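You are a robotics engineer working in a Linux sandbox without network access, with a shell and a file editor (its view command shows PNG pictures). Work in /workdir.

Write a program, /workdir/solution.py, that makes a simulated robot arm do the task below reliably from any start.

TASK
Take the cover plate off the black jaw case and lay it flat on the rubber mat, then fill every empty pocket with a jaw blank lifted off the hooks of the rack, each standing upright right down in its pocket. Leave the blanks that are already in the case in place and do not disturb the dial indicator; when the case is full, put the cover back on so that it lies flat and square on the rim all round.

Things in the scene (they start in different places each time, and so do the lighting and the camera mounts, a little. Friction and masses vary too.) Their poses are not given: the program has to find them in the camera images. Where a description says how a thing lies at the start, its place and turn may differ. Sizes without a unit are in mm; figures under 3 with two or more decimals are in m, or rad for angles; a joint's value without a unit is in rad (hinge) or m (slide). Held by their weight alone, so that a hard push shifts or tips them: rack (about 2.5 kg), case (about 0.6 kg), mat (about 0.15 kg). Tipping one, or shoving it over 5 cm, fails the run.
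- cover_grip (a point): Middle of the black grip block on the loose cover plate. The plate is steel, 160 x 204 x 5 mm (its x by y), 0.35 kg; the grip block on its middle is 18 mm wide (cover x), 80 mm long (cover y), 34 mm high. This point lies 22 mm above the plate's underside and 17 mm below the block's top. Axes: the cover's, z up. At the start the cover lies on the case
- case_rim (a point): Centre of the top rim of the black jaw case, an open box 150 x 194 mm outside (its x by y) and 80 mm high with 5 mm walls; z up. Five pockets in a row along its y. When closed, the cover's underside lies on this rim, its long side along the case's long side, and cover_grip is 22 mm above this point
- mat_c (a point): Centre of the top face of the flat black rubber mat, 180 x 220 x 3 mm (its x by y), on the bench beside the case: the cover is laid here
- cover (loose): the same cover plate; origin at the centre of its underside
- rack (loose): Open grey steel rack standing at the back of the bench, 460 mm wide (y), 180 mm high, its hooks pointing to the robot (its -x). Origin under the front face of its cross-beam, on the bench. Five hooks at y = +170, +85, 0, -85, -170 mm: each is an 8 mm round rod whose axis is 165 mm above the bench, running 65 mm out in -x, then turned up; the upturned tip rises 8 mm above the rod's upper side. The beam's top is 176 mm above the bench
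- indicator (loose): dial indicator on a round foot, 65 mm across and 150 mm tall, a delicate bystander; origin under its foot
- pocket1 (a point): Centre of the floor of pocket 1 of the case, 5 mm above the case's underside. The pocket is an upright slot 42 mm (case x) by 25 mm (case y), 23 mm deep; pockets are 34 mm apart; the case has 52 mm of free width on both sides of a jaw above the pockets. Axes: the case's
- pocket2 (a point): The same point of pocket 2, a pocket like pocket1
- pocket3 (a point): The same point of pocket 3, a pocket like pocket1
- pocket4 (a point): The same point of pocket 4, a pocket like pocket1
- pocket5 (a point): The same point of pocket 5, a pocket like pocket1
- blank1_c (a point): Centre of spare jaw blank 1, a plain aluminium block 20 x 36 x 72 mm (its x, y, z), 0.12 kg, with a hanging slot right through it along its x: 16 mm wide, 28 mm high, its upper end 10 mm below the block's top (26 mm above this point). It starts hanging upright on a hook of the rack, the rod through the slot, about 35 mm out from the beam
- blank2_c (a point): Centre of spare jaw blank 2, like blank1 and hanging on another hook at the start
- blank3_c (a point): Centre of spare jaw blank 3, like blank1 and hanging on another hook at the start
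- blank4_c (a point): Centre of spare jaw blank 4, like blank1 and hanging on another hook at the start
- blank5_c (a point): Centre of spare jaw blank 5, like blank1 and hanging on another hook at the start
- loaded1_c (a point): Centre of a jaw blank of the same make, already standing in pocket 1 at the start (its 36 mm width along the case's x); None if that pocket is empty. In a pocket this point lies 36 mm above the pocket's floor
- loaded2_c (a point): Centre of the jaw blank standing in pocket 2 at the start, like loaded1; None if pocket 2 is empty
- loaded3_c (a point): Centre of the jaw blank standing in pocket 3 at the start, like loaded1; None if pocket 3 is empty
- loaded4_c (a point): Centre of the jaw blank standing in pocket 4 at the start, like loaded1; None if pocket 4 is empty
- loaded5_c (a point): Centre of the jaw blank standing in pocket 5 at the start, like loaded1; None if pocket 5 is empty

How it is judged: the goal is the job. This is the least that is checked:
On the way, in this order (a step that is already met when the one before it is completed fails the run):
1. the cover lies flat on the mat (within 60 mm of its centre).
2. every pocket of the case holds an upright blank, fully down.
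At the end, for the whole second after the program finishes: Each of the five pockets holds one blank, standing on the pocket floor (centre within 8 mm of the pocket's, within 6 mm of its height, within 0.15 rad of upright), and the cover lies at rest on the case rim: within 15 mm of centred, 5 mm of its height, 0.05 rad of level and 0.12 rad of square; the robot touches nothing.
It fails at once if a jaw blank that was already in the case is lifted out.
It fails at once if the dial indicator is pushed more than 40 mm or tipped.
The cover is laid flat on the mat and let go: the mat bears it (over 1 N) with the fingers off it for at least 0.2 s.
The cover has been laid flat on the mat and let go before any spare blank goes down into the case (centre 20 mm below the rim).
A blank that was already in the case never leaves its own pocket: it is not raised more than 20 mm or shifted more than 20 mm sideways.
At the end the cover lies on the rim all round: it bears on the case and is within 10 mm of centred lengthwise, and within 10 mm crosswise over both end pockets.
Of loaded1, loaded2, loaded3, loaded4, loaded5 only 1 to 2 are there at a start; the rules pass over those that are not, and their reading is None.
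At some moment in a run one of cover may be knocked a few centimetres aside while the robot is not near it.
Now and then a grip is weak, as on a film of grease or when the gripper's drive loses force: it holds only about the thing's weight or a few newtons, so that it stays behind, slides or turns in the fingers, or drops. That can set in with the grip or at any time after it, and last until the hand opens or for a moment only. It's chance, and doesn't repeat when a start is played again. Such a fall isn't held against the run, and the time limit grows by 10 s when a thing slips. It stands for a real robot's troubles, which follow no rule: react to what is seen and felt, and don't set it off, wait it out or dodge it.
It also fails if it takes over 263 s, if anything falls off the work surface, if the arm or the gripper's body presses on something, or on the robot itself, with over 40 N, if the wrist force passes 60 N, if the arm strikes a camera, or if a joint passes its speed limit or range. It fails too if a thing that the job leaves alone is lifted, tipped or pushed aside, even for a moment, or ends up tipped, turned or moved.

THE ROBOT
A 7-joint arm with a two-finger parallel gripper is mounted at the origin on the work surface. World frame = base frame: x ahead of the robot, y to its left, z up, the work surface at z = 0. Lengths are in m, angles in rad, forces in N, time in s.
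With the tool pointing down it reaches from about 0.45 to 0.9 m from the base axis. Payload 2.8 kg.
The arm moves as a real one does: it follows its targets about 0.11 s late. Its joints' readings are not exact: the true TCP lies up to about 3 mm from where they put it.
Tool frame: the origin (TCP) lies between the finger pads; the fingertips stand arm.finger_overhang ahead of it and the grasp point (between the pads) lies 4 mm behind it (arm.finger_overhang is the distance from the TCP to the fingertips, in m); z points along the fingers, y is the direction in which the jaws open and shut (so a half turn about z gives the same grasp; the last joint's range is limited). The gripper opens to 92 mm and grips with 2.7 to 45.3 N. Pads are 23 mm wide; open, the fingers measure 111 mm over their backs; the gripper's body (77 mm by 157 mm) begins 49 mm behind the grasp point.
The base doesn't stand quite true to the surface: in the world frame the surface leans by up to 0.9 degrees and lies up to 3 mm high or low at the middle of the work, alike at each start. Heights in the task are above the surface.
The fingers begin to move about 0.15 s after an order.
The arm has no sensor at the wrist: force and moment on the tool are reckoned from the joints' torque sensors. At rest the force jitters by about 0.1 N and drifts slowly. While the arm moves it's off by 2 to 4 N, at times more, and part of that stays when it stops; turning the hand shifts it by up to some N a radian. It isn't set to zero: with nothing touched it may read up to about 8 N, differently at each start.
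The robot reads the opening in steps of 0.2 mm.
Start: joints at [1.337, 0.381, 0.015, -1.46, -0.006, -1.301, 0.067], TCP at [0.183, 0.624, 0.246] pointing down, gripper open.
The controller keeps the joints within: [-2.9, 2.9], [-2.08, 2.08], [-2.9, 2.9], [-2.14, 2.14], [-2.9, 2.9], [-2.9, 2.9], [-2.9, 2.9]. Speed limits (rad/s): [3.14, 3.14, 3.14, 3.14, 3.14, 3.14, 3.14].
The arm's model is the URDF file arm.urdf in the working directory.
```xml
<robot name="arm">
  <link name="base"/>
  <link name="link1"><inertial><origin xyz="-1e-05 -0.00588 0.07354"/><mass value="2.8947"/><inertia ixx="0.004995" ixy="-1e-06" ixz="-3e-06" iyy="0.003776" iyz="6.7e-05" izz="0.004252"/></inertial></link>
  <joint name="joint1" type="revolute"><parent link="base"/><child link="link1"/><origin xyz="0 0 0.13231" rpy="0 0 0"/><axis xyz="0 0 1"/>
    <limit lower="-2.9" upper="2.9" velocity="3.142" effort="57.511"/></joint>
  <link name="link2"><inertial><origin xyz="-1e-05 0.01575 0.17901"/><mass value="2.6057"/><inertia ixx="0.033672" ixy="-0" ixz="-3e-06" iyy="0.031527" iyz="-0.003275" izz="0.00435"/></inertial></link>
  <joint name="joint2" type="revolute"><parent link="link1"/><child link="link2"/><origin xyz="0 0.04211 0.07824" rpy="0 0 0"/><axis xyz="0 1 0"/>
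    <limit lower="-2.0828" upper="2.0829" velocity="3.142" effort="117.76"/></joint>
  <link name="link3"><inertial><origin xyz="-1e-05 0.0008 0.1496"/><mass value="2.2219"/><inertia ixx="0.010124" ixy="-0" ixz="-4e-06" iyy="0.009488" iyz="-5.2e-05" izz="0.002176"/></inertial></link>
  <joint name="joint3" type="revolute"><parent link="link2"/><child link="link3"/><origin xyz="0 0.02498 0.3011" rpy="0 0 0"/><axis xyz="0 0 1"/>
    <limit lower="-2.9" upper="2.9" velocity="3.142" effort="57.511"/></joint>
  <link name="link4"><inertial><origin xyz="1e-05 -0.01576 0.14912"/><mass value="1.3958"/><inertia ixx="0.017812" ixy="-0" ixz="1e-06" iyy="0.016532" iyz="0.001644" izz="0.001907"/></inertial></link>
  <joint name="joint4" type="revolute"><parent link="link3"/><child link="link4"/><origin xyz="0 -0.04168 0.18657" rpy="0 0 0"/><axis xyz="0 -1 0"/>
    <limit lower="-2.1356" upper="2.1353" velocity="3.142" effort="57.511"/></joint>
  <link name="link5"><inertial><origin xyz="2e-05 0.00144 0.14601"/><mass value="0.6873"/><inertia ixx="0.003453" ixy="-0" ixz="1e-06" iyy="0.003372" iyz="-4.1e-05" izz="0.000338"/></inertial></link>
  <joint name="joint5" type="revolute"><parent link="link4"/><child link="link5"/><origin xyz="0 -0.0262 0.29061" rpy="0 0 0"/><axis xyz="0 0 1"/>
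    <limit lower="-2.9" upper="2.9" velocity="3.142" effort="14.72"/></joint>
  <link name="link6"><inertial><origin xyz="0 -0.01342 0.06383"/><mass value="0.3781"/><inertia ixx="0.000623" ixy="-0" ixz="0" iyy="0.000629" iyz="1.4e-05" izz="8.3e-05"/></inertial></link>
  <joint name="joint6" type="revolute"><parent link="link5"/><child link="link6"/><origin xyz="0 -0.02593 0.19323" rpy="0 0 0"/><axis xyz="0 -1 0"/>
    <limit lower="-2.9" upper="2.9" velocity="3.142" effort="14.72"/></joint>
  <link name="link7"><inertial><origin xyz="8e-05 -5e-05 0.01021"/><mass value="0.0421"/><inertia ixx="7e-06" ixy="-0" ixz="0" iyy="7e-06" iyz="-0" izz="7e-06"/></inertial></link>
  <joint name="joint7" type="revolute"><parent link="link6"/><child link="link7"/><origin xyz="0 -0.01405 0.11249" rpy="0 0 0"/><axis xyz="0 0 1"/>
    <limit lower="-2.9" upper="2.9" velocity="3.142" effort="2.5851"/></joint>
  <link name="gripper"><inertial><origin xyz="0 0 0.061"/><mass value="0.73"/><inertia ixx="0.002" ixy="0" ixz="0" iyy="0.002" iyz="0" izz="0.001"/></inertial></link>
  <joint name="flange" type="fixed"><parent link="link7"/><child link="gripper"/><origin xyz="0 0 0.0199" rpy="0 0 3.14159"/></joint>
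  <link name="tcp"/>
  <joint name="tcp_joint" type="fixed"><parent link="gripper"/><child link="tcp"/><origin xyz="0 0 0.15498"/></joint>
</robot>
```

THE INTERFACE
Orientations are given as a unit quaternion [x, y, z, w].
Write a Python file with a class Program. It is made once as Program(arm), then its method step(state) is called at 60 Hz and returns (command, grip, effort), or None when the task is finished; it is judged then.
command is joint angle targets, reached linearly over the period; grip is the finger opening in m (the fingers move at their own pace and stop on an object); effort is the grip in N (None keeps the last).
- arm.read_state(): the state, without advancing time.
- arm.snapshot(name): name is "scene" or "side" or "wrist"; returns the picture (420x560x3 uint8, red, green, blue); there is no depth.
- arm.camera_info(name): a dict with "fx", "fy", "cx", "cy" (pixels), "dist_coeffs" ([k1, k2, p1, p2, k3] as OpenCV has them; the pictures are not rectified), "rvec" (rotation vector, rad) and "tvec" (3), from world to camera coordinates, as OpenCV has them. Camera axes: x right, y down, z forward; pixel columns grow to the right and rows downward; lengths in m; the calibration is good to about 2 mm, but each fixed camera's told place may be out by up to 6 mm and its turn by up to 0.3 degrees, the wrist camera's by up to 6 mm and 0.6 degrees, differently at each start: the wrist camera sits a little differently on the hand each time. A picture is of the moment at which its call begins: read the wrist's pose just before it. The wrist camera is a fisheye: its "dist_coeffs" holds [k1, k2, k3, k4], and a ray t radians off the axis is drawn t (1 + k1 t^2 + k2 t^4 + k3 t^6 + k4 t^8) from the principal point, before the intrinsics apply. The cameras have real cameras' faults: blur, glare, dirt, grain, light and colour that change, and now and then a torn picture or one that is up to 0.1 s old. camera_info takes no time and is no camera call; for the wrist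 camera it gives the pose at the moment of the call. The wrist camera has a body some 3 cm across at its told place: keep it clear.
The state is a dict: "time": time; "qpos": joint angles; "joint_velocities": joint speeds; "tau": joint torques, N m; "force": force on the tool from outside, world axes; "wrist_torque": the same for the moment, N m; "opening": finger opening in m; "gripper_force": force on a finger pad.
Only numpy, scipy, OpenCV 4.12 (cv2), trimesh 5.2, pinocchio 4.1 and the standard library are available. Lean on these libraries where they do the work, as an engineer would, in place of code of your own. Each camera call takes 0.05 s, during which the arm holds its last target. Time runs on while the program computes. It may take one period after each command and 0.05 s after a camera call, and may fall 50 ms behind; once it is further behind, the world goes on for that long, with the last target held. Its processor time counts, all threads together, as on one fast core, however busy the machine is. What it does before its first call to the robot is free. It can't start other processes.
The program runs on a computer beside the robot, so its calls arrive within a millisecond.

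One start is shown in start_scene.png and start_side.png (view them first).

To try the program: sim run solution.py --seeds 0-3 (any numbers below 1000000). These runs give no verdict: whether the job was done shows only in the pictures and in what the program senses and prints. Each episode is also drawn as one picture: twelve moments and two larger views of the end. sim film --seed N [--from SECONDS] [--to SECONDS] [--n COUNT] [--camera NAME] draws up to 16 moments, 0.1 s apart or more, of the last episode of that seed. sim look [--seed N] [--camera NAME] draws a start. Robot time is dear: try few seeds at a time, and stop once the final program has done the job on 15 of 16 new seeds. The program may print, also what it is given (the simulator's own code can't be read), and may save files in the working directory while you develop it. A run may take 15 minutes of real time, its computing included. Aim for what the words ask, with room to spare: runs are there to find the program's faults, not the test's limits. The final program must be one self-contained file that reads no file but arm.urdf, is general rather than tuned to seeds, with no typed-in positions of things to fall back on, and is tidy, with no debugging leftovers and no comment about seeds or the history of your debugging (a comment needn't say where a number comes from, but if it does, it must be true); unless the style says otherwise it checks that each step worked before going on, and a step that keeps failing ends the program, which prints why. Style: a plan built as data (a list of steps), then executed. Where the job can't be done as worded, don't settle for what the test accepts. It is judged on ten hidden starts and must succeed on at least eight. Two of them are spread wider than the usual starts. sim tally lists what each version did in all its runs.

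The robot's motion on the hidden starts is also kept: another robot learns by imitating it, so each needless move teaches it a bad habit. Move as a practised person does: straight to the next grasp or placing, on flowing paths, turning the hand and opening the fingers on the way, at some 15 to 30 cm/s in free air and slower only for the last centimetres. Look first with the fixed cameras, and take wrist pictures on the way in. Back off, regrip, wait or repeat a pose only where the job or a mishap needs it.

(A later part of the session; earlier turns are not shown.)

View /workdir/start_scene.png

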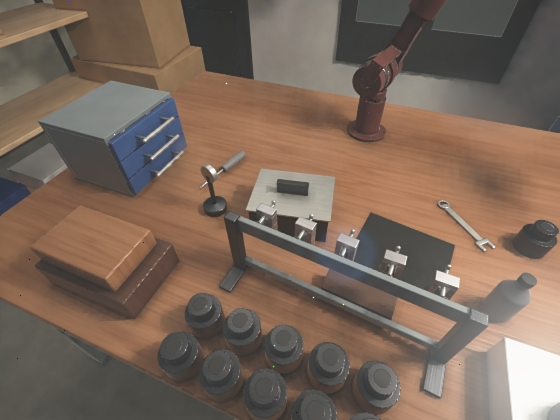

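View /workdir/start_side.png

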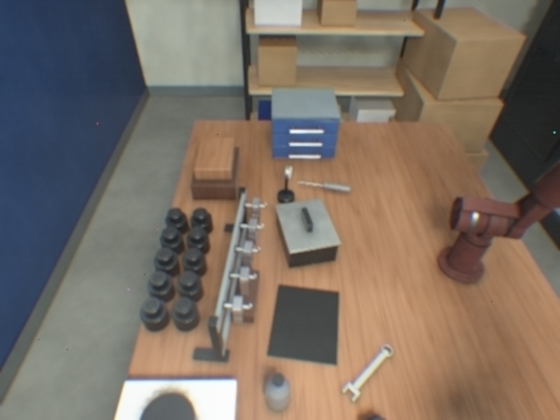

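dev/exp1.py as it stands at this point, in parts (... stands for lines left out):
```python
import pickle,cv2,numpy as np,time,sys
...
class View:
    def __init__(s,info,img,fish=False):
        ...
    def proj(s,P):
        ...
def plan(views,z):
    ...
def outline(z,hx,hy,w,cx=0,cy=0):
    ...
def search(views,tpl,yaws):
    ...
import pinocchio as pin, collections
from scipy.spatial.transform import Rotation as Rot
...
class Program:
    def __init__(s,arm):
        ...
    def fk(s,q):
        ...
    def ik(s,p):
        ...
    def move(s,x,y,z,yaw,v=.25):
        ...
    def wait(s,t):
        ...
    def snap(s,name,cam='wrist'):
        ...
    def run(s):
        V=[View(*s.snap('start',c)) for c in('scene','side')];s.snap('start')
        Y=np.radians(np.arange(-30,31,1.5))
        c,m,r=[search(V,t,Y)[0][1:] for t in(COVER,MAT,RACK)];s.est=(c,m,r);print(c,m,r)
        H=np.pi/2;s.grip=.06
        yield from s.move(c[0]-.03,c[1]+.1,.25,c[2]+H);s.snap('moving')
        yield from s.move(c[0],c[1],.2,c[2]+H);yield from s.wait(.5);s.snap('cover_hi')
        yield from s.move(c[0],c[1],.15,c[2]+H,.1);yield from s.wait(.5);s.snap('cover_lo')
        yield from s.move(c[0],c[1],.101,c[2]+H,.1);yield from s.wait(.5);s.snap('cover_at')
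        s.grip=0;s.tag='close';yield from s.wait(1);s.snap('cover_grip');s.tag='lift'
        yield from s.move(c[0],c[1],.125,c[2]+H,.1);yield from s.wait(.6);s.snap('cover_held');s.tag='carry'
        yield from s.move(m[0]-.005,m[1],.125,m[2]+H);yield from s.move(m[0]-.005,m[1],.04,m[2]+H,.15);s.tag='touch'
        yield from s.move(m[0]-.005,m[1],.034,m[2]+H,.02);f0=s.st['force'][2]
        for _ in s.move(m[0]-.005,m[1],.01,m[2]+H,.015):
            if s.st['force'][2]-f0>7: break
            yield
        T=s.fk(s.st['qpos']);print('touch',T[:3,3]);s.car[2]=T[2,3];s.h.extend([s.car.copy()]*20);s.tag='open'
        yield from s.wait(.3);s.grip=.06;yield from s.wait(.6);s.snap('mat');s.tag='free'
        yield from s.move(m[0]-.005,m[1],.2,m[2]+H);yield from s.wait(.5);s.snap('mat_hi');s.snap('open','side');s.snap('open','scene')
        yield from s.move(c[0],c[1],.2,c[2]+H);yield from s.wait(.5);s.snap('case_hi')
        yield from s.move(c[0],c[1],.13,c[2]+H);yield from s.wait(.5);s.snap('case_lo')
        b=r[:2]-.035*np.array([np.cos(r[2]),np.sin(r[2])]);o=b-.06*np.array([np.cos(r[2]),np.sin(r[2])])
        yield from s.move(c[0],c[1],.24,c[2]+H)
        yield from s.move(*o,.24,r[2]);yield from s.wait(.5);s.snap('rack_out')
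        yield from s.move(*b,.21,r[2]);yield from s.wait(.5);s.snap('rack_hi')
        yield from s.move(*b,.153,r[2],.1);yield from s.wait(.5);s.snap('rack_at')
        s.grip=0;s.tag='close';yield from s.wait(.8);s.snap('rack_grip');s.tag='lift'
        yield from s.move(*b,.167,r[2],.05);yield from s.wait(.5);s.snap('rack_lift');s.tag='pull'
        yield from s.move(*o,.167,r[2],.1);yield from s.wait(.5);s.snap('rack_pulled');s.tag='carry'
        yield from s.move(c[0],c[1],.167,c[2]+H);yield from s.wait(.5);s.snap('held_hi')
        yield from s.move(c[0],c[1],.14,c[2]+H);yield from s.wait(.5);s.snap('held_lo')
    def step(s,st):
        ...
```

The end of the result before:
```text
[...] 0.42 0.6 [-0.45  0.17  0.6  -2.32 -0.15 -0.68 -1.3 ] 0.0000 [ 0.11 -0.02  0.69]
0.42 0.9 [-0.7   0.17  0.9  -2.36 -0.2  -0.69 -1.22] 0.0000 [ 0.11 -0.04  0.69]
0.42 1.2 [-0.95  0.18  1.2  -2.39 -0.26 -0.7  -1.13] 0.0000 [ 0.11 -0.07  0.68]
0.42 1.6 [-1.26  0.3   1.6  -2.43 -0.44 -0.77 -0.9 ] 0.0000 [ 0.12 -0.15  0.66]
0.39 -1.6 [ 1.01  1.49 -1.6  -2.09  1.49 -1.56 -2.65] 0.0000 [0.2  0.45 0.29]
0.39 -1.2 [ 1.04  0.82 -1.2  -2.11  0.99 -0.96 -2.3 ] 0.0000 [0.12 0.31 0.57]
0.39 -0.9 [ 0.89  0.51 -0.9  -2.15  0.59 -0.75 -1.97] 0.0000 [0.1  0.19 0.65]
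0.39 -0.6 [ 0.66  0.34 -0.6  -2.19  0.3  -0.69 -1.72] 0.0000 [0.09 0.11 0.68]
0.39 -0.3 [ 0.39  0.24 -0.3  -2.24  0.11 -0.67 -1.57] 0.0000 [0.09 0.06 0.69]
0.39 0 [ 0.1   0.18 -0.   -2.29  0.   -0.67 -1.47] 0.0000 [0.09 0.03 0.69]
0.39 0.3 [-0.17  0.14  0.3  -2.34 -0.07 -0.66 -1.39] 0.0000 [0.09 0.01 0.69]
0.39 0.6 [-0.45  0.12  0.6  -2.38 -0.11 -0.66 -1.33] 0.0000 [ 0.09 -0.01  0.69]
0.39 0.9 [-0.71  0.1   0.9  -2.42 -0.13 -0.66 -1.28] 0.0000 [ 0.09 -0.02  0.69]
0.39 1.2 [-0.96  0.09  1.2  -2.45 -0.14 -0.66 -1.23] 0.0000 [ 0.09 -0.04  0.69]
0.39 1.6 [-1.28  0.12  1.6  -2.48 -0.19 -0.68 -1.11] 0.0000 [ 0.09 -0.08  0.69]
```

```bash
cd /workdir; cat > solution.py <<'E'
"""Open the jaw case, fill its empty pockets from the rack, and close it again.

Seeing:  a template search in plan views finds the things; their edges are then fitted in every
         picture, and one Kalman filter holds all poses together with the cameras' own errors.
Moving:  a set point runs along straight legs and is smoothed, so that the legs flow together.
Plan:    a list of steps. Each checks its own result and is tried again after a mishap.
"""
import itertools
from collections import deque, namedtuple

import cv2
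import numpy as np
import pinocchio as pin

cv2.setNumThreads(1)

DT = 1 / 60
MM = 1e-3
QUARTER = np.pi / 2


def pose(x=0.0, y=0.0, z=0.0, roll=0.0, pitch=0.0, yaw=0.0):
    return pin.SE3(pin.rpy.rpyToMatrix(roll, pitch, yaw), np.array([x, y, z], float))


def apply(transform, points):
    return points @ transform.rotation.T + transform.translation


def raised(transform, height):
    return pose(z=height) * transform


def distance(a, b):
    return np.linalg.norm(a.translation - b.translation)


def spread(x, y, z, roll, pitch, yaw):
    """Covariance of a pose from its standard deviations in mm and rad."""
    return np.diag(np.array([x * MM, y * MM, z * MM, roll, pitch, yaw]) ** 2)


# ---------------------------------------------------------------------------------------------
# The things: sizes, edges and looks
# ---------------------------------------------------------------------------------------------

RIM_Z, FLOOR_Z, POCKET_DEPTH, MAT_Z = 0.080, 0.005, 0.023, 0.003
POCKET_Y = np.arange(-2, 3) * 0.034
HOOK_Y = np.arange(-2, 3) * 0.085
HOOK_END_X = -0.069
HANGING_X, HANGING_Z = -0.035, 0.143
BLANK_WIDTH, BLANK_HALF_HEIGHT, HANDLE_WIDTH = 0.036, 0.036, 0.018
BODY_HALF_SIZE = np.array([0.0385, 0.0785])

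DOWN = pose(roll=np.pi)
BLANK_GRASP = pose(z=0.010) * DOWN
COVER_GRASP = pose(z=0.019, yaw=QUARTER) * DOWN


def box_edges(box):
    """The twelve edges of a box, given as its lowest and highest corner."""
    corners = itertools.product(*zip(*box))
    return [(a, b) for a, b in itertools.combinations(corners, 2)
            if sum(p != q for p, q in zip(a, b)) == 1]


def flat_edges(box):
    """The edges of a box's top face."""
    return [(a, b) for a, b in box_edges(box) if a[2] == b[2] == box[1][2]]


def block(half_x, half_y, bottom, top, x=0.0, y=0.0):
    return (x - half_x, y - half_y, bottom), (x + half_x, y + half_y, top)


class Shape:
    """Sample points along a thing's edges, and the boxes that hide what is behind it (from mm)."""

    def __init__(self, edges, solids, spacing):
        points, tangents = [np.zeros((0, 3))], [np.zeros((0, 3))]
        for a, b in np.array(edges, float):
            length = np.linalg.norm(b - a)
            count = max(1, round(length / spacing))
            points.append(a + np.outer(np.arange(count) + 0.5, b - a) / count)
            tangents.append(np.tile((b - a) / count, (count, 1)))
        self.points = np.vstack(points) * MM
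        self.tangents = np.vstack(tangents) * MM
        self.solids = (np.reshape(solids, (-1, 2, 3)) + np.array([[0.4], [-0.4]])) * MM

    def hides(self, eye, points):
        """Which points lie behind this shape as seen from the eye, all in the shape's axes."""
        slabs = (self.solids - eye)[:, :, :, None] / (points - eye + 1e-12).T
        enter = np.minimum(slabs[:, 0], slabs[:, 1]).max(1)
        leave = np.maximum(slabs[:, 0], slabs[:, 1]).min(1)
        return ((enter < leave) & (enter < 1) & (leave > 0)).any(0)


def cover_shape():
    plate, handle = block(80, 102, 0, 5), block(9, 40, 5, 39)
    return Shape(flat_edges(plate) + box_edges(handle), [plate, handle], 8)


def case_shape():
    walls = [block(2.5, 97, 0, 80, x=s * 72.5) for s in (-1, 1)]
    walls += [block(75, 2.5, 0, 80, y=s * 94.5) for s in (-1, 1)]
    edges = box_edges(block(75, 97, 0, 80))
    for y in POCKET_Y / MM:
        edges += flat_edges(block(21, 12.5, 5, 28, y=y))
    return Shape(edges, walls + [block(75, 97, 0, 28)], 8)


def rack_shape():
    beam = block(6, 208, 146, 176, x=6)
    posts = [block(8, 12, 6, 180, x=8, y=s * 220) for s in (-1, 1)]
    feet = [block(40, 15, 0, 6, x=40, y=s * 220) for s in (-1, 1)]
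    edges = [edge for edge in flat_edges(beam) if edge[0][1] != edge[1][1]]
    for post in posts:
        edges += flat_edges(post)
    return Shape(edges, [beam] + posts + feet, 10)


def blank_shape():
    parts = [block(10, 18, -36, -2), block(10, 18, 26, 36)]
    parts += [block(10, 5, -36, 36, y=s * 13) for s in (-1, 1)]
    slot = [(a, b) for a, b in box_edges(block(10, 8, -2, 26)) if a[0] == b[0]]
    return Shape(box_edges(block(10, 18, -36, 36)) + slot, parts, 4)


def hand_shape(opening):
    """The fingers' outline as the wrist camera sees it, and the solid parts of the gripper."""
    half = opening / MM / 2
    edges, solids = [], [block(41, 80, -98, -52)]
    for s in (-1, 1):
        pad = [(9.4, s * half, 4.8), (-10.6, s * half, 4.6), (-12.3, s * half, -31)]
        back = [(11.5, s * (half + 2.3), 4.1), (11.5, s * (half + 5.5), 4.1),
                (11.5, s * (half + 9.1), -48)]
        edges += list(zip(pad, pad[1:])) + list(zip(back, back[1:]))
        solids += [block(13, 5, -53, 8, y=s * (half + 5.5)), block(13, 20, -60, -49, y=s * (half + 22))]
    return Shape(edges, solids, 3)


COVER, CASE, RACK, BLANK = cover_shape(), case_shape(), rack_shape(), blank_shape()
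MAT = Shape(flat_edges(block(90, 110, 0, 3)), [], 12)

# A look is a list of level patches, each expected to be rich (weight > 0) or poor in a feature.
Patch = namedtuple("Patch", "feature z x y half_x half_y weight")


def outline(z, half_x, half_y, weight):
    return ([Patch("x_edge", z, s * half_x, 0, 0, half_y, weight) for s in (-1, 1)]
            + [Patch("y_edge", z, 0, s * half_y, half_x, 0, weight) for s in (-1, 1)])


def rack_look(z=0.178):
    patches = [Patch("x_edge", z, 0, 0, 0, 0.21, 0.7), Patch("x_edge", z, 0.012, 0, 0, 0.21, 0.3),
               Patch("grey", z, 0.006, 0, 0.004, 0.22, 0.7)]
    for y in HOOK_Y:
        patches += [Patch("y_edge", z, HANGING_X, y + s * 0.018, 0.008, 0, 0.15) for s in (-1, 1)]
        patches += [Patch("light", z, HANGING_X, y, 0.006, 0.014, 0.2),
                    Patch("grey", z, HANGING_X, y, 0.006, 0.014, 0.1)]
    for s in (-1, 1):
        patches += [Patch("light", z, 0.008, s * 0.22, 0.004, 0.008, -0.2),
                    Patch("y_edge", z, 0.008, s * 0.232, 0.006, 0, 0.2)]
    return patches


RACK_LOOK = rack_look()
COVER_LOOK = outline(0.005, 0.080, 0.102, 0.5) + outline(0.039, 0.009, 0.040, 0.1) + [
    Patch("grey", 0.005, 0, 0, 0.075, 0.097, 1.0), Patch("light", 0.005, 0, 0, 0.075, 0.097, 0.5),
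    Patch("light", 0.039, 0, 0, 0.004, 0.034, -0.5)]
MAT_LOOK = outline(MAT_Z, 0.090, 0.110, 0.5) + [
    Patch("grey", MAT_Z, 0, 0, 0.085, 0.105, 1.0), Patch("light", MAT_Z, 0, 0, 0.085, 0.105, -1.0)]


# ---------------------------------------------------------------------------------------------
# Seeing
# ---------------------------------------------------------------------------------------------

class Frame:
    """An estimated pose relative to a parent frame, with the shape that it carries, if any."""

    def __init__(self, index, shape):
        self.slot = slice(6 * index, 6 * index + 6)
        self.shape = shape
        self.parent = None
        self.local = pin.SE3.Identity()
        self.present = False

    @property
    def world(self):
        return self.parent.world * self.local if self.parent else self.local

    def lineage(self):
        return [self] + (self.parent.lineage() if self.parent else [])


def told_pose(info):
    rotation = cv2.Rodrigues(np.asarray(info["rvec"], float))[0]
    return pin.SE3(rotation, np.asarray(info["tvec"], float)).inverse()


class View:
    """One picture, with the lens and the frame of the camera that took it."""

    def __init__(self, picture, info, camera, fisheye):
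        self.image = cv2.GaussianBlur(picture.astype(np.float32), (0, 0), 0.8)
        self.matrix = np.array([[info["fx"], 0, info["cx"]], [0, info["fy"], info["cy"]], [0, 0, 1]])
        self.lens = np.asarray(info["dist_coeffs"], float)
        self.camera, self.fisheye = camera, fisheye

    def project(self, points):
        """Pixels of points in camera axes, their derivatives by the points, and which are in view."""
        project, first = (cv2.fisheye.projectPoints, 11) if self.fisheye else (cv2.projectPoints, 3)
        pixels, jacobian = project(np.ascontiguousarray(points[:, None]), np.zeros(3), np.zeros(3),
                                   self.matrix, self.lens)
        pixels = pixels.reshape(-1, 2)
        inside = ((pixels > 4) & (pixels < np.array(self.image.shape[1::-1]) - 5)).all(1)
        return pixels, jacobian[:, first:first + 3].reshape(-1, 2, 3), inside & (points[:, 2] > 0.02)

    def sample(self, pixels):
        return cv2.remap(self.image, pixels.astype(np.float32), None, cv2.INTER_LINEAR,
                         borderMode=cv2.BORDER_REPLICATE)

    def edges_across(self, pixels, normals, reach):
        """Edge strength (0 to 1) and exact offset at each whole offset along the normals."""
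        steps = np.arange(-reach - 2, reach + 3)
        lines = pixels[:, None] + steps[:, None] * normals[:, None]
        along = (normals[:, ::-1] * [1, -1])[:, None]
        colour = sum(self.sample(lines + k * along) for k in (-1.7, 0, 1.7)) / 3
        slope = np.linalg.norm(colour[:, 2:] - colour[:, :-2], axis=2)
        before, here, after = slope[:, :-2], slope[:, 1:-1], slope[:, 2:]
        peak = (here > before) & (here >= after)
        offset = steps[2:-2] + peak * (after - before) / (4 * here - 2 * before - 2 * after + 1e-6)
        contrast = here / (cv2.blur(colour.sum(2), (7, 1))[:, 2:-2] + 45)
        usual = max(0.07, 2.5 * np.median(contrast))
        return peak * contrast ** 2 / (contrast ** 2 + usual ** 2), offset


Fit = namedtuple("Fit", "twist information quality")


class Scene:
    """The poses of the things, the hand and the cameras, and their joint covariance."""

    CELL = 0.004
    MODEL_ERROR = spread(0.3, 0.3, 0.6, 0.006, 0.006, 0.003)

    def __init__(self):
        self.frames = []
        self.covariance = np.zeros((0, 0))
        self.draws = np.random.default_rng(0).standard_normal((500, 6))
        self.draws[0] = 0

    def add(self, shape=None):
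        self.frames.append(Frame(len(self.frames), shape))
        self.covariance = np.pad(self.covariance, (0, 6))
        return self.frames[-1]

    def place(self, frame, parent, local, covariance):
        """Start a frame's estimate afresh."""
        frame.parent, frame.local, frame.present = parent, local, True
        self.covariance[frame.slot] = 0
        self.covariance[:, frame.slot] = 0
        self.covariance[frame.slot, frame.slot] = covariance

    def loosen(self, frame, covariance):
        self.covariance[frame.slot, frame.slot] += covariance

    def hidden(self, view, points, ignore=None):
        """Which of the world points some thing hides from the camera."""
        eye = view.camera.world.translation
        result = np.zeros(len(points), bool)
        for frame in self.frames:
            if frame.present and frame.shape and frame is not ignore:
                inward = frame.world.inverse()
                result |= frame.shape.hides(apply(inward, eye), apply(inward, points))
        return result

    # -- finding a thing by its look ------------------------------------------------------------

    def plan_view(self, views, plane, size, screen):
        """Edge direction, greyness and lightness on a plane, averaged over the views."""
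        stride = 5
        ticks = ((np.arange(size // stride) + 0.5) * stride - 0.5 - size / 2) * self.CELL
        x, y = np.meshgrid(ticks, ticks)
        grid = apply(plane, np.column_stack([x.ravel(), y.ravel(), np.zeros(x.size)]))
        total = np.zeros((size, size, 4), np.float32)
        for view in views:
            eye = view.camera.world
            pixels, _, seen = view.project(apply(eye.inverse(), grid))
            inward = screen.world.inverse()
            seen &= ~screen.shape.hides(apply(inward, eye.translation), apply(inward, grid))
            if not seen.any():
                continue
            pixels = cv2.resize(pixels.reshape(*x.shape, 2), (size, size))
            seen = cv2.resize(seen.reshape(x.shape).astype(np.float32), (size, size))
            log = np.log(view.sample(pixels) + 12)
            light, red = cv2.transform(log, np.ones((1, 3)) / 3), log[..., 0] - log[..., 2]
            gx = [cv2.Sobel(channel, -1, 1, 0, scale=1 / 8) for channel in (light, 1.5 * red)]
            gy = [cv2.Sobel(channel, -1, 0, 1, scale=1 / 8) for channel in (light, 1.5 * red)]
            xx, yy, xy = (a[0] * b[0] + a[1] * b[1] for a, b in ((gx, gx), (gy, gy), (gx, gy)))
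            energy = xx + yy + 0.06 ** 2
            whole = np.log(view.image[:300:8, 140:420:8] + 12)
            wood = max(0.1, float(np.percentile(whole[..., 0] - whole[..., 2], 70)))
            features = [(xx - yy) / energy, 2 * xy / energy, np.clip(1.6 - 2 * red / wood, 0, 1),
                        np.clip(light - np.median(whole.mean(2)), -1, 1)]
            total += cv2.merge([feature * seen for feature in features])
        return cv2.GaussianBlur(total / len(views), (0, 0), 0.8)

    def search(self, views, look, plane, reach, turn, screen):
        """The best score and pose of a look on a plane, within a reach and turn of its origin."""
        radius = max(np.hypot(abs(p.x) + p.half_x, abs(p.y) + p.half_y) for p in look)
        margin = int(radius / self.CELL) + 3
        size = 10 * int(np.ceil((margin + reach / self.CELL) / 5))
        plans = {z: self.plan_view(views, plane * pose(z=z), size, screen) for z in {p.z for p in look}}
        best = (-np.inf, plane)
        for yaw in np.linspace(-turn, turn, 2 * round(turn / 0.05) + 1):
            warp = cv2.getRotationMatrix2D((size / 2, size / 2), np.degrees(yaw), 1)
            features, means = {}, {}
            for z, plan in plans.items():
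                cosine, sine, grey, light = cv2.split(cv2.warpAffine(plan, warp, (size, size)))
                edge = cv2.addWeighted(cosine, np.cos(2 * yaw), sine, np.sin(2 * yaw), 0)
                features[z] = {"x_edge": edge, "y_edge": -edge, "grey": grey, "light": light}
            score = 0
            for patch in look:
                window = tuple(2 * round(h / self.CELL) + 1 for h in (patch.half_x, patch.half_y))
                key = patch.feature, patch.z, window
                if key not in means:
                    means[key] = cv2.blur(features[patch.z][patch.feature], window)
                row, column = (margin + round(v / self.CELL) for v in (patch.y, patch.x))
                span = size - 2 * margin
                score = score + patch.weight * means[key][row:row + span, column:column + span]
            _, top, _, cell = cv2.minMaxLoc(score)
            if top > best[0]:
                x, y = (np.array(cell) + margin - size / 2) * self.CELL
                best = top, plane * pose(yaw=yaw) * pose(x, y)
        return best

    # -- fitting a thing's edges ----------------------------------------------------------------

    def sensitivity(self, frame, camera):
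        """How the whole state's errors move a frame, in its own axes, relative to a camera."""
        matrix = np.zeros((6, len(self.covariance)))
        inward = frame.world.inverse()
        for sign, lineage in ((1, frame.lineage()), (-1, camera.lineage())):
            for member in lineage:
                matrix[:, member.slot] += sign * (inward * member.world).action
        return matrix

    @staticmethod
    def edge_geometry(view, relative, points, tangents):
        """Each edge point's pixel, normal, motion along it by a twist, and weight."""
        pixels, derivative, inside = view.project(apply(relative, points))
        derivative = derivative @ relative.rotation
        along = np.einsum("nij,nj->ni", derivative, tangents)
        length = np.linalg.norm(along, axis=1) + 1e-9
        normals = along[:, ::-1] * [1, -1] / length[:, None]
        across = np.einsum("ni,nij->nj", normals, derivative)
        motion = np.hstack([across, np.cross(points, across)])
        return pixels, normals, motion, inside * np.minimum(length / 6, 1)

    def fit(self, view, frame, prior):
        """The twist that lays a frame's edges on the picture's, or None if too few are in view."""
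        shape = frame.shape
        relative = view.camera.world.inverse() * frame.world
        ignore = frame if frame in view.camera.lineage() else None
        clear = ~self.hidden(view, apply(frame.world, shape.points), ignore)
        if clear.sum() < 10:
            return None
        points, tangents = shape.points[clear], shape.tangents[clear]
        pixels, normals, motion, weight = self.edge_geometry(view, relative, points, tangents)
        if weight.sum() < 5:
            return None

        # Try many poses drawn from the prior, in ever narrower rounds about the best so far.
        root = np.linalg.cholesky(prior + 1e-12 * np.eye(6))
        shifts = motion @ root
        sigma = np.percentile(np.linalg.norm(shifts[weight > 0], axis=1), 80)
        reach = int(np.clip(3.5 * sigma, 4, 45))
        strength, _ = view.edges_across(pixels, normals, reach)
        strength = np.pad(strength * weight[:, None], ((0, 0), (1, 1))).astype(np.float32)
        starts = np.arange(len(points)) * strength.shape[1]
        best = np.zeros(6)
        for scale in (1.3, 0.6, 0.3, 0.12):
            blur = max(0.8, 0.25 * scale * sigma)
            taps = np.exp(-0.5 * (np.arange(-12, 13) / blur) ** 2)[None]
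            smooth = cv2.filter2D(strength, -1, taps, borderType=cv2.BORDER_CONSTANT).ravel()
            tries = best + scale * self.draws
            columns = np.clip(tries @ shifts.T + reach + 1.5, 0, 2 * reach + 2).astype(int)
            best = tries[np.argmax(smooth[starts + columns].sum(1) - 0.3 * (tries ** 2).sum(1))]
            if scale * sigma < 1:
                break

        # Polish the best by weighted least squares on the nearest strong edges.
        twist = root @ best
        stiffness = np.linalg.inv(root @ root.T)
        for tolerances in ((2.0, 1.5), (1.2, 0.9, 0.9)):
            moved = relative * pin.exp6(twist)
            pixels, normals, motion, weight = self.edge_geometry(view, moved, points, tangents)
            strength, offset = view.edges_across(pixels, normals, 5)
            change, rows = np.zeros(6), np.arange(len(points))
            for tolerance in tolerances:
                match = strength * np.exp(-0.5 * ((offset - (motion @ change)[:, None]) / tolerance) ** 2)
                pick = match.argmax(1)
                trust = match[rows, pick] * weight
                information = motion.T @ (motion * trust[:, None])
                change = np.linalg.solve(information + stiffness,
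                                         motion.T @ (trust * offset[rows, pick]) - stiffness @ twist)
            twist = pin.log6(pin.exp6(twist) * pin.exp6(change)).vector
        return Fit(twist, information, trust.sum() / max(weight.sum(), 5))

    def observe(self, view, frame, least=0.3):
        """Fit a frame in a view and, if the fit is good, correct the whole state. Gives its quality."""
        matrix = self.sensitivity(frame, view.camera)
        cross = self.covariance @ matrix.T
        prior = matrix @ cross + self.MODEL_ERROR
        fit = self.fit(view, frame, prior)
        if fit is None:
            return 0.0
        if fit.quality >= least:
            gain = cross @ np.linalg.inv(prior)
            posterior = np.linalg.inv(np.linalg.inv(prior) + fit.information)
            self.covariance -= gain @ (prior - posterior) @ gain.T
            self.covariance = (self.covariance + self.covariance.T) / 2
            correction = gain @ fit.twist
            for member in self.frames:
                member.local = member.local * pin.exp6(correction[member.slot])
        return fit.quality
E
cat > dev/off.py <<'E'
import sys,pickle,time;sys.path.insert(0,'/workdir')
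import numpy as np,cv2,pinocchio as pin
from solution import *
np.set_printoptions(precision=1,suppress=True,linewidth=170)
m=pin.buildModelFromUrdf('arm.urdf');D=m.createData();f=m.getFrameId('tcp')
def fk(q): pin.framesForwardKinematics(m,D,q);return D.oMf[f].copy()
def v6(T): return np.r_[T.translation*1e3,np.degrees(pin.rpy.matrixToRpy(T.rotation))]
def draw(S,view,img,frames,k=2):
    im=cv2.resize(img,None,fx=k,fy=k,interpolation=cv2.INTER_CUBIC)
    for fr in frames:
        P=apply(fr.world,fr.shape.points);P=P[~S.hidden(view,P,fr if fr in view.camera.lineage() else None)]
        if len(P)==0: continue
        px,_,ok=view.project(apply(view.camera.world.inverse(),P))
        for p in px[ok]: cv2.circle(im,tuple((((p+.5)*k-.5)*16).astype(int)),14,(0,255,0),-1,cv2.LINE_AA,4)
    return im
if __name__=='__main__':
  for sd in map(int,sys.argv[1:]):
    d=pickle.load(open(f'data/e{sd}.pkl','rb'));S=Scene();ims=[]
    bench=S.add();hand=S.add();cams={n:S.add() for n in('scene','side','wrist')};cover=S.add(COVER);case=S.add(CASE);rack=S.add(RACK);mat=S.add(MAT);bl=[S.add(BLANK) for i in range(5)]
    S.place(bench,None,pose(.55),spread(0,0,3,.01,.01,0));V={}
    for p in d['pics']:
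        n=p['name'];c=p['cam'];T=fk(p['st']['qpos']);S.place(hand,None,T,spread(.5,.5,.5,.001,.001,.001));hand.shape=hand_shape(p['st']['opening'])
        if not cams[c].present:
            S.place(cams[c],hand if c=='wrist' else None,T.inverse()*told_pose(p['info']) if c=='wrist' else told_pose(p['info']),spread(3,3,3,*[.006 if c=='wrist' else .003]*3));M0=cams[c].local.copy()
        t=time.process_time();v=V[c]=View(p['img'],p['info'],cams[c],c=='wrist');fr=[]
        if n=='moving' or (n=='start' and c=='scene'):continue
        if n=='start' and c=='side':
            W=[V['scene'],V['side']]
            for F,look,z in((cover,COVER_LOOK,.08),(mat,MAT_LOOK,0),(rack,RACK_LOOK,0)):
                sc,P=S.search(W,look,pose(z=z)*bench.world,.33,.7,hand);S.place(F,bench,bench.world.inverse()*P,spread(5,5,.3,.002,.002,.03));print(sc)
            for b,y in zip(bl,HOOK_Y):S.place(b,rack,pose(HANGING_X,y,HANGING_Z),spread(4,1.5,.4,.02,.01,.05))
            print('search',time.process_time()-t)
            for w in W:print([round(S.observe(w,F),2) for F in[cover,mat,rack]+bl])
            ims+=[draw(S,V[q['cam']],q['img'],[cover,mat,rack]+bl) for q in d['pics'][:2]];continue
        if n in('start','cover_hi','cover_lo','case_hi','case_lo','mat_hi'): fr=[hand]
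        if n in('cover_hi','cover_lo','cover_at'): fr+=[cover,rack]
        if n=='cover_grip': S.place(case,bench,cover.local*pose(z=-.08),spread(4,4,.3,.002,.002,.03));cover.present=False
        if n in('case_hi','case_lo','held_hi','held_lo','mat_hi'):fr+=[case]
        if n in('rack_out','rack_hi','rack_at'):fr+=[rack]+bl+[case]
        if n in('rack_grip','rack_lift','rack_pulled','held_hi','held_lo'):
            L=T.inverse()*bl[2].world if n=='rack_grip' else bl[2].local
            S.place(bl[2],hand,L,spread(3,1,6,.01,.1,.01));fr=[bl[2]]+fr
        if not fr: continue
        q=[round(float(S.observe(v,F)),2) for F in fr];dt=time.process_time()-t
        print('%-11s'%n,'%.0fms'%(dt*1e3),'mount',v6(M0.inverse()*cams['wrist'].local),'bench',v6(bench.local)[2:5],'case',v6(case.world if case.present else cover.world)[[0,1,2,5]],'b2',v6(bl[2].local),q)
        if n in('start','cover_lo','case_lo','rack_out','rack_at','rack_lift','held_lo'):ims.append(draw(S,v,p['img'],fr))
    ims=[i[160:760,220:920] for i in ims]
    cv2.imwrite(f'pics/o{sd}.png',np.vstack([np.hstack(ims[i*3:i*3+3]) for i in range(3)])[...,::-1])
E
python3 dev/off.py 13 15
```

View /workdir/pics/o13.png

```text
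2.858027696609497
2.752467632293701
2.952436685562134
search 0.48372306900000006
[np.float64(0.57), np.float64(0.76), np.float64(0.62), np.float64(0.51), np.float64(0.56), np.float64(0.54), np.float64(0.55), np.float64(0.41)]
[np.float64(0.51), np.float64(0.65), np.float64(0.34), np.float64(0.47), np.float64(0.46), np.float64(0.51), np.float64(0.58), np.float64(0.4)]
start       17ms mount [-2.6  0.1  0.8 -0.  -0.2 -0.1] bench [ 0.5  0.2 -0.2] case [439.5 161.6  80.6   7. ] b2 [-30.   -0.  143.   -0.2  -0.   -0.5] [0.73]
cover_hi    21ms mount [-2.4  0.5  0.6  0.1 -0.3 -0.2] bench [ 1.3  0.2 -0.3] case [442.4 159.   81.3   6.9] b2 [-30.1   0.  143.   -0.2  -0.   -0.4] [0.83, 0.86, 0.61]
cover_lo    17ms mount [-2.5  0.5  0.6  0.1 -0.3 -0.2] bench [ 1.4  0.3 -0.3] case [442.6 158.6  81.4   6.8] b2 [-30.1   0.  143.   -0.2  -0.   -0.4] [0.86, 0.85, 0.0]
cover_at    17ms mount [-2.5  0.3  0.7  0.  -0.3 -0.2] bench [ 1.6  0.2 -0.3] case [442.7 158.3  81.6   6.8] b2 [-30.1   0.  143.   -0.2  -0.   -0.4] [0.76, 0.03]
mat_hi      25ms mount [-2.5  0.   0.8 -0.1 -0.3 -0.1] bench [ 2.   0.1 -0.3] case [442.2 162.3   1.9   7. ] b2 [-30.1   0.  143.   -0.2  -0.   -0.5] [0.78, 0.63]
case_hi     39ms mount [-2.   0.2  0.7 -0.1 -0.4  0.1] bench [ 2.1  0.2 -0.2] case [444.  162.6   2.4   6.6] b2 [-30.    0.1 143.   -0.2  -0.1  -0.4] [0.66, 0.7]
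case_lo     32ms mount [-2.   0.3  0.7 -0.  -0.4  0.1] bench [ 2.2  0.3 -0.2] case [444.3 162.7   2.7   6.6] b2 [-30.    0.2 143.   -0.3  -0.   -0.4] [0.62, 0.8]
rack_out    112ms mount [-2.2  0.2  0.7 -0.1 -0.3  0.1] bench [ 2.2  0.3 -0.3] case [444.5 162.7   2.7   6.6] b2 [-30.1   0.1 143.   -0.3  -0.   -0.8] [0.41, 0.59, 0.7, 0.76, 0.5, 0.77, 0.83]
rack_hi     51ms mount [-2.2  0.2  0.7 -0.  -0.3  0.1] bench [ 2.2  0.3 -0.3] case [444.5 162.7   2.7   6.6] b2 [-30.1  -0.  143.   -0.3  -0.3  -0.8] [0.43, 0.46, 0.45, 0.55, 0.47, 0.47, 0.0]
rack_at     37ms mount [-2.2  0.2  0.7 -0.1 -0.3  0.1] bench [ 2.   0.4 -0.3] case [444.4 162.7   2.7   6.6] b2 [-30.1  -0.1 143.   -0.3  -0.3  -0.8] [0.51, 0.5, 0.47, 0.0, 0.0, 0.5, 0.0]
rack_grip   7ms mount [-2.2  0.2  0.7 -0.1 -0.3  0.1] bench [ 2.   0.4 -0.3] case [444.4 162.7   2.7   6.6] b2 [   5.2    4.     7.2 -180.     0.6    1.3] [0.0]
rack_lift   9ms mount [-2.1  0.2  0.7 -0.1 -0.3  0.1] bench [ 2.   0.4 -0.3] case [444.4 162.7   2.7   6.6] b2 [   7.     4.     9.3 -179.9    4.4    1.2] [0.58]
rack_pulled 12ms mount [-2.1  0.2  0.7 -0.1 -0.3  0.1] bench [ 2.   0.4 -0.3] case [444.5 162.7   2.7   6.6] b2 [   4.7    3.9    6.6 -179.9   -0.4    1. ] [0.42]
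held_hi     19ms mount [-2.1  0.2  0.7 -0.1 -0.4  0.1] bench [ 2.   0.4 -0.3] case [444.6 162.8   2.8   6.6] b2 [   4.9    3.9    6.7 -179.8   -0.     0.9] [0.5, 0.74]
held_lo     17ms mount [-2.1  0.2  0.7 -0.  -0.4  0.1] bench [ 2.   0.4 -0.3] case [444.6 162.8   2.9   6.6] b2 [  -0.5    3.6    3.  -179.8  -10.8    0.7] [0.53, 0.75]
2.9172725677490234
2.4130945205688477
2.927814245223999
search 0.4502653799999998
[np.float64(0.7), np.float64(0.81), np.float64(0.61), np.float64(0.37), np.float64(0.45), np.float64(0.57), np.float64(0.53), np.float64(0.47)]
[np.float64(0.54), np.float64(0.58), np.float64(0.31), np.float64(0.49), np.float64(0.6), np.float64(0.49), np.float64(0.57), np.float64(0.53)]
start       9ms mount [ 4.7  1.2  2.2  0.1  0.3 -0. ] bench [-1.4  0.2 -0.1] case [483.  135.3  79.1   5.6] b2 [-35.9   0.  143.   -0.    0.    1.4] [0.82]
cover_hi    21ms mount [ 4.6  1.2  2.3  0.2  0.2 -0.2] bench [-0.4  0.3 -0.1] case [484.4 135.6  80.2   5.8] b2 [-36.    0.4 143.   -0.1   0.    1.5] [0.75, 0.58, 0.65]
cover_lo    24ms mount [ 4.6  1.5  2.3  0.3  0.2 -0.1] bench [ 0.1  0.2 -0.1] case [484.6 135.   80.6   5.9] b2 [-36.1   0.4 143.   -0.1   0.    1.5] [0.83, 0.52, 0.84]
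cover_at    16ms mount [ 4.6  1.5  2.3  0.3  0.3 -0.1] bench [ 0.3  0.2 -0.1] case [484.7 135.   80.8   5.9] b2 [-36.1   0.4 143.   -0.1   0.    1.5] [0.39, 0.16]
mat_hi      27ms mount [ 4.6  1.8  2.   0.3  0.3 -0.1] bench [ 0.6  0.3 -0.1] case [479.5 132.1   1.1   5.4] b2 [-36.    0.4 143.   -0.1   0.    1.5] [0.68, 0.7]
case_hi     32ms mount [4.9 2.  1.9 0.4 0.2 0. ] bench [ 1.   0.3 -0.1] case [481.  132.3   1.7   5.2] b2 [-36.    0.5 143.   -0.1   0.    1.5] [0.66, 0.61]
case_lo     33ms mount [4.8 2.3 1.8 0.5 0.2 0.1] bench [ 1.5  0.3 -0.1] case [481.3 132.6   2.3   5.2] b2 [-35.9   0.5 143.   -0.1   0.    1.5] [0.68, 0.68]
rack_out    106ms mount [5.  2.4 1.8 0.6 0.1 0.1] bench [ 1.3  0.4 -0.1] case [481.  132.8   2.4   5.2] b2 [-35.9  -0.5 142.9   0.3   0.    2.4] [0.37, 0.74, 0.53, 0.86, 0.74, 0.51, 0.51]
rack_hi     44ms mount [5.1 2.4 1.8 0.6 0.1 0.1] bench [ 1.6  0.3 -0.1] case [480.9 132.7   2.4   5.1] b2 [-36.   -0.5 142.9   0.1   0.1   2.5] [0.41, 0.55, 0.42, 0.49, 0.34, 0.38, 0.0]
rack_at     40ms mount [5.1 2.3 1.8 0.5 0.1 0.1] bench [ 1.6  0.3 -0.1] case [480.9 132.7   2.4   5.1] b2 [-35.9  -0.5 143.    0.1   0.1   2.5] [0.44, 0.53, 0.28, 0.0, 0.0, 0.0, 0.0]
rack_grip   7ms mount [5.1 2.3 1.8 0.5 0.1 0.1] bench [ 1.6  0.3 -0.1] case [480.9 132.7   2.4   5.1] b2 [  -1.6    3.2    8.4 -179.6    0.    -2.9] [0.0]
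rack_lift   3ms mount [5.1 2.3 1.8 0.5 0.1 0.1] bench [ 1.6  0.3 -0.1] case [480.9 132.7   2.4   5.1] b2 [  -1.6    3.2    8.4 -179.6    0.    -2.9] [0.0]
rack_pulled 6ms mount [5.1 2.3 1.8 0.5 0.1 0.1] bench [ 1.6  0.3 -0.1] case [480.9 132.7   2.4   5.1] b2 [  -1.6    3.2    8.4 -179.6    0.    -2.9] [0.0]
held_hi     12ms mount [5.1 2.3 1.8 0.5 0.1 0.1] bench [ 1.7  0.3 -0.1] case [480.9 132.7   2.6   5.1] b2 [  -1.6    3.2    8.4 -179.6    0.    -2.9] [0.0, 0.64]
held_lo     14ms mount [5.1 2.4 1.8 0.6 0.1 0.2] bench [ 1.8  0.3 -0. ] case [481.  132.8   2.7   5.1] b2 [  -1.6    3.2    8.4 -179.6    0.    -2.9] [0.0, 0.69]
```

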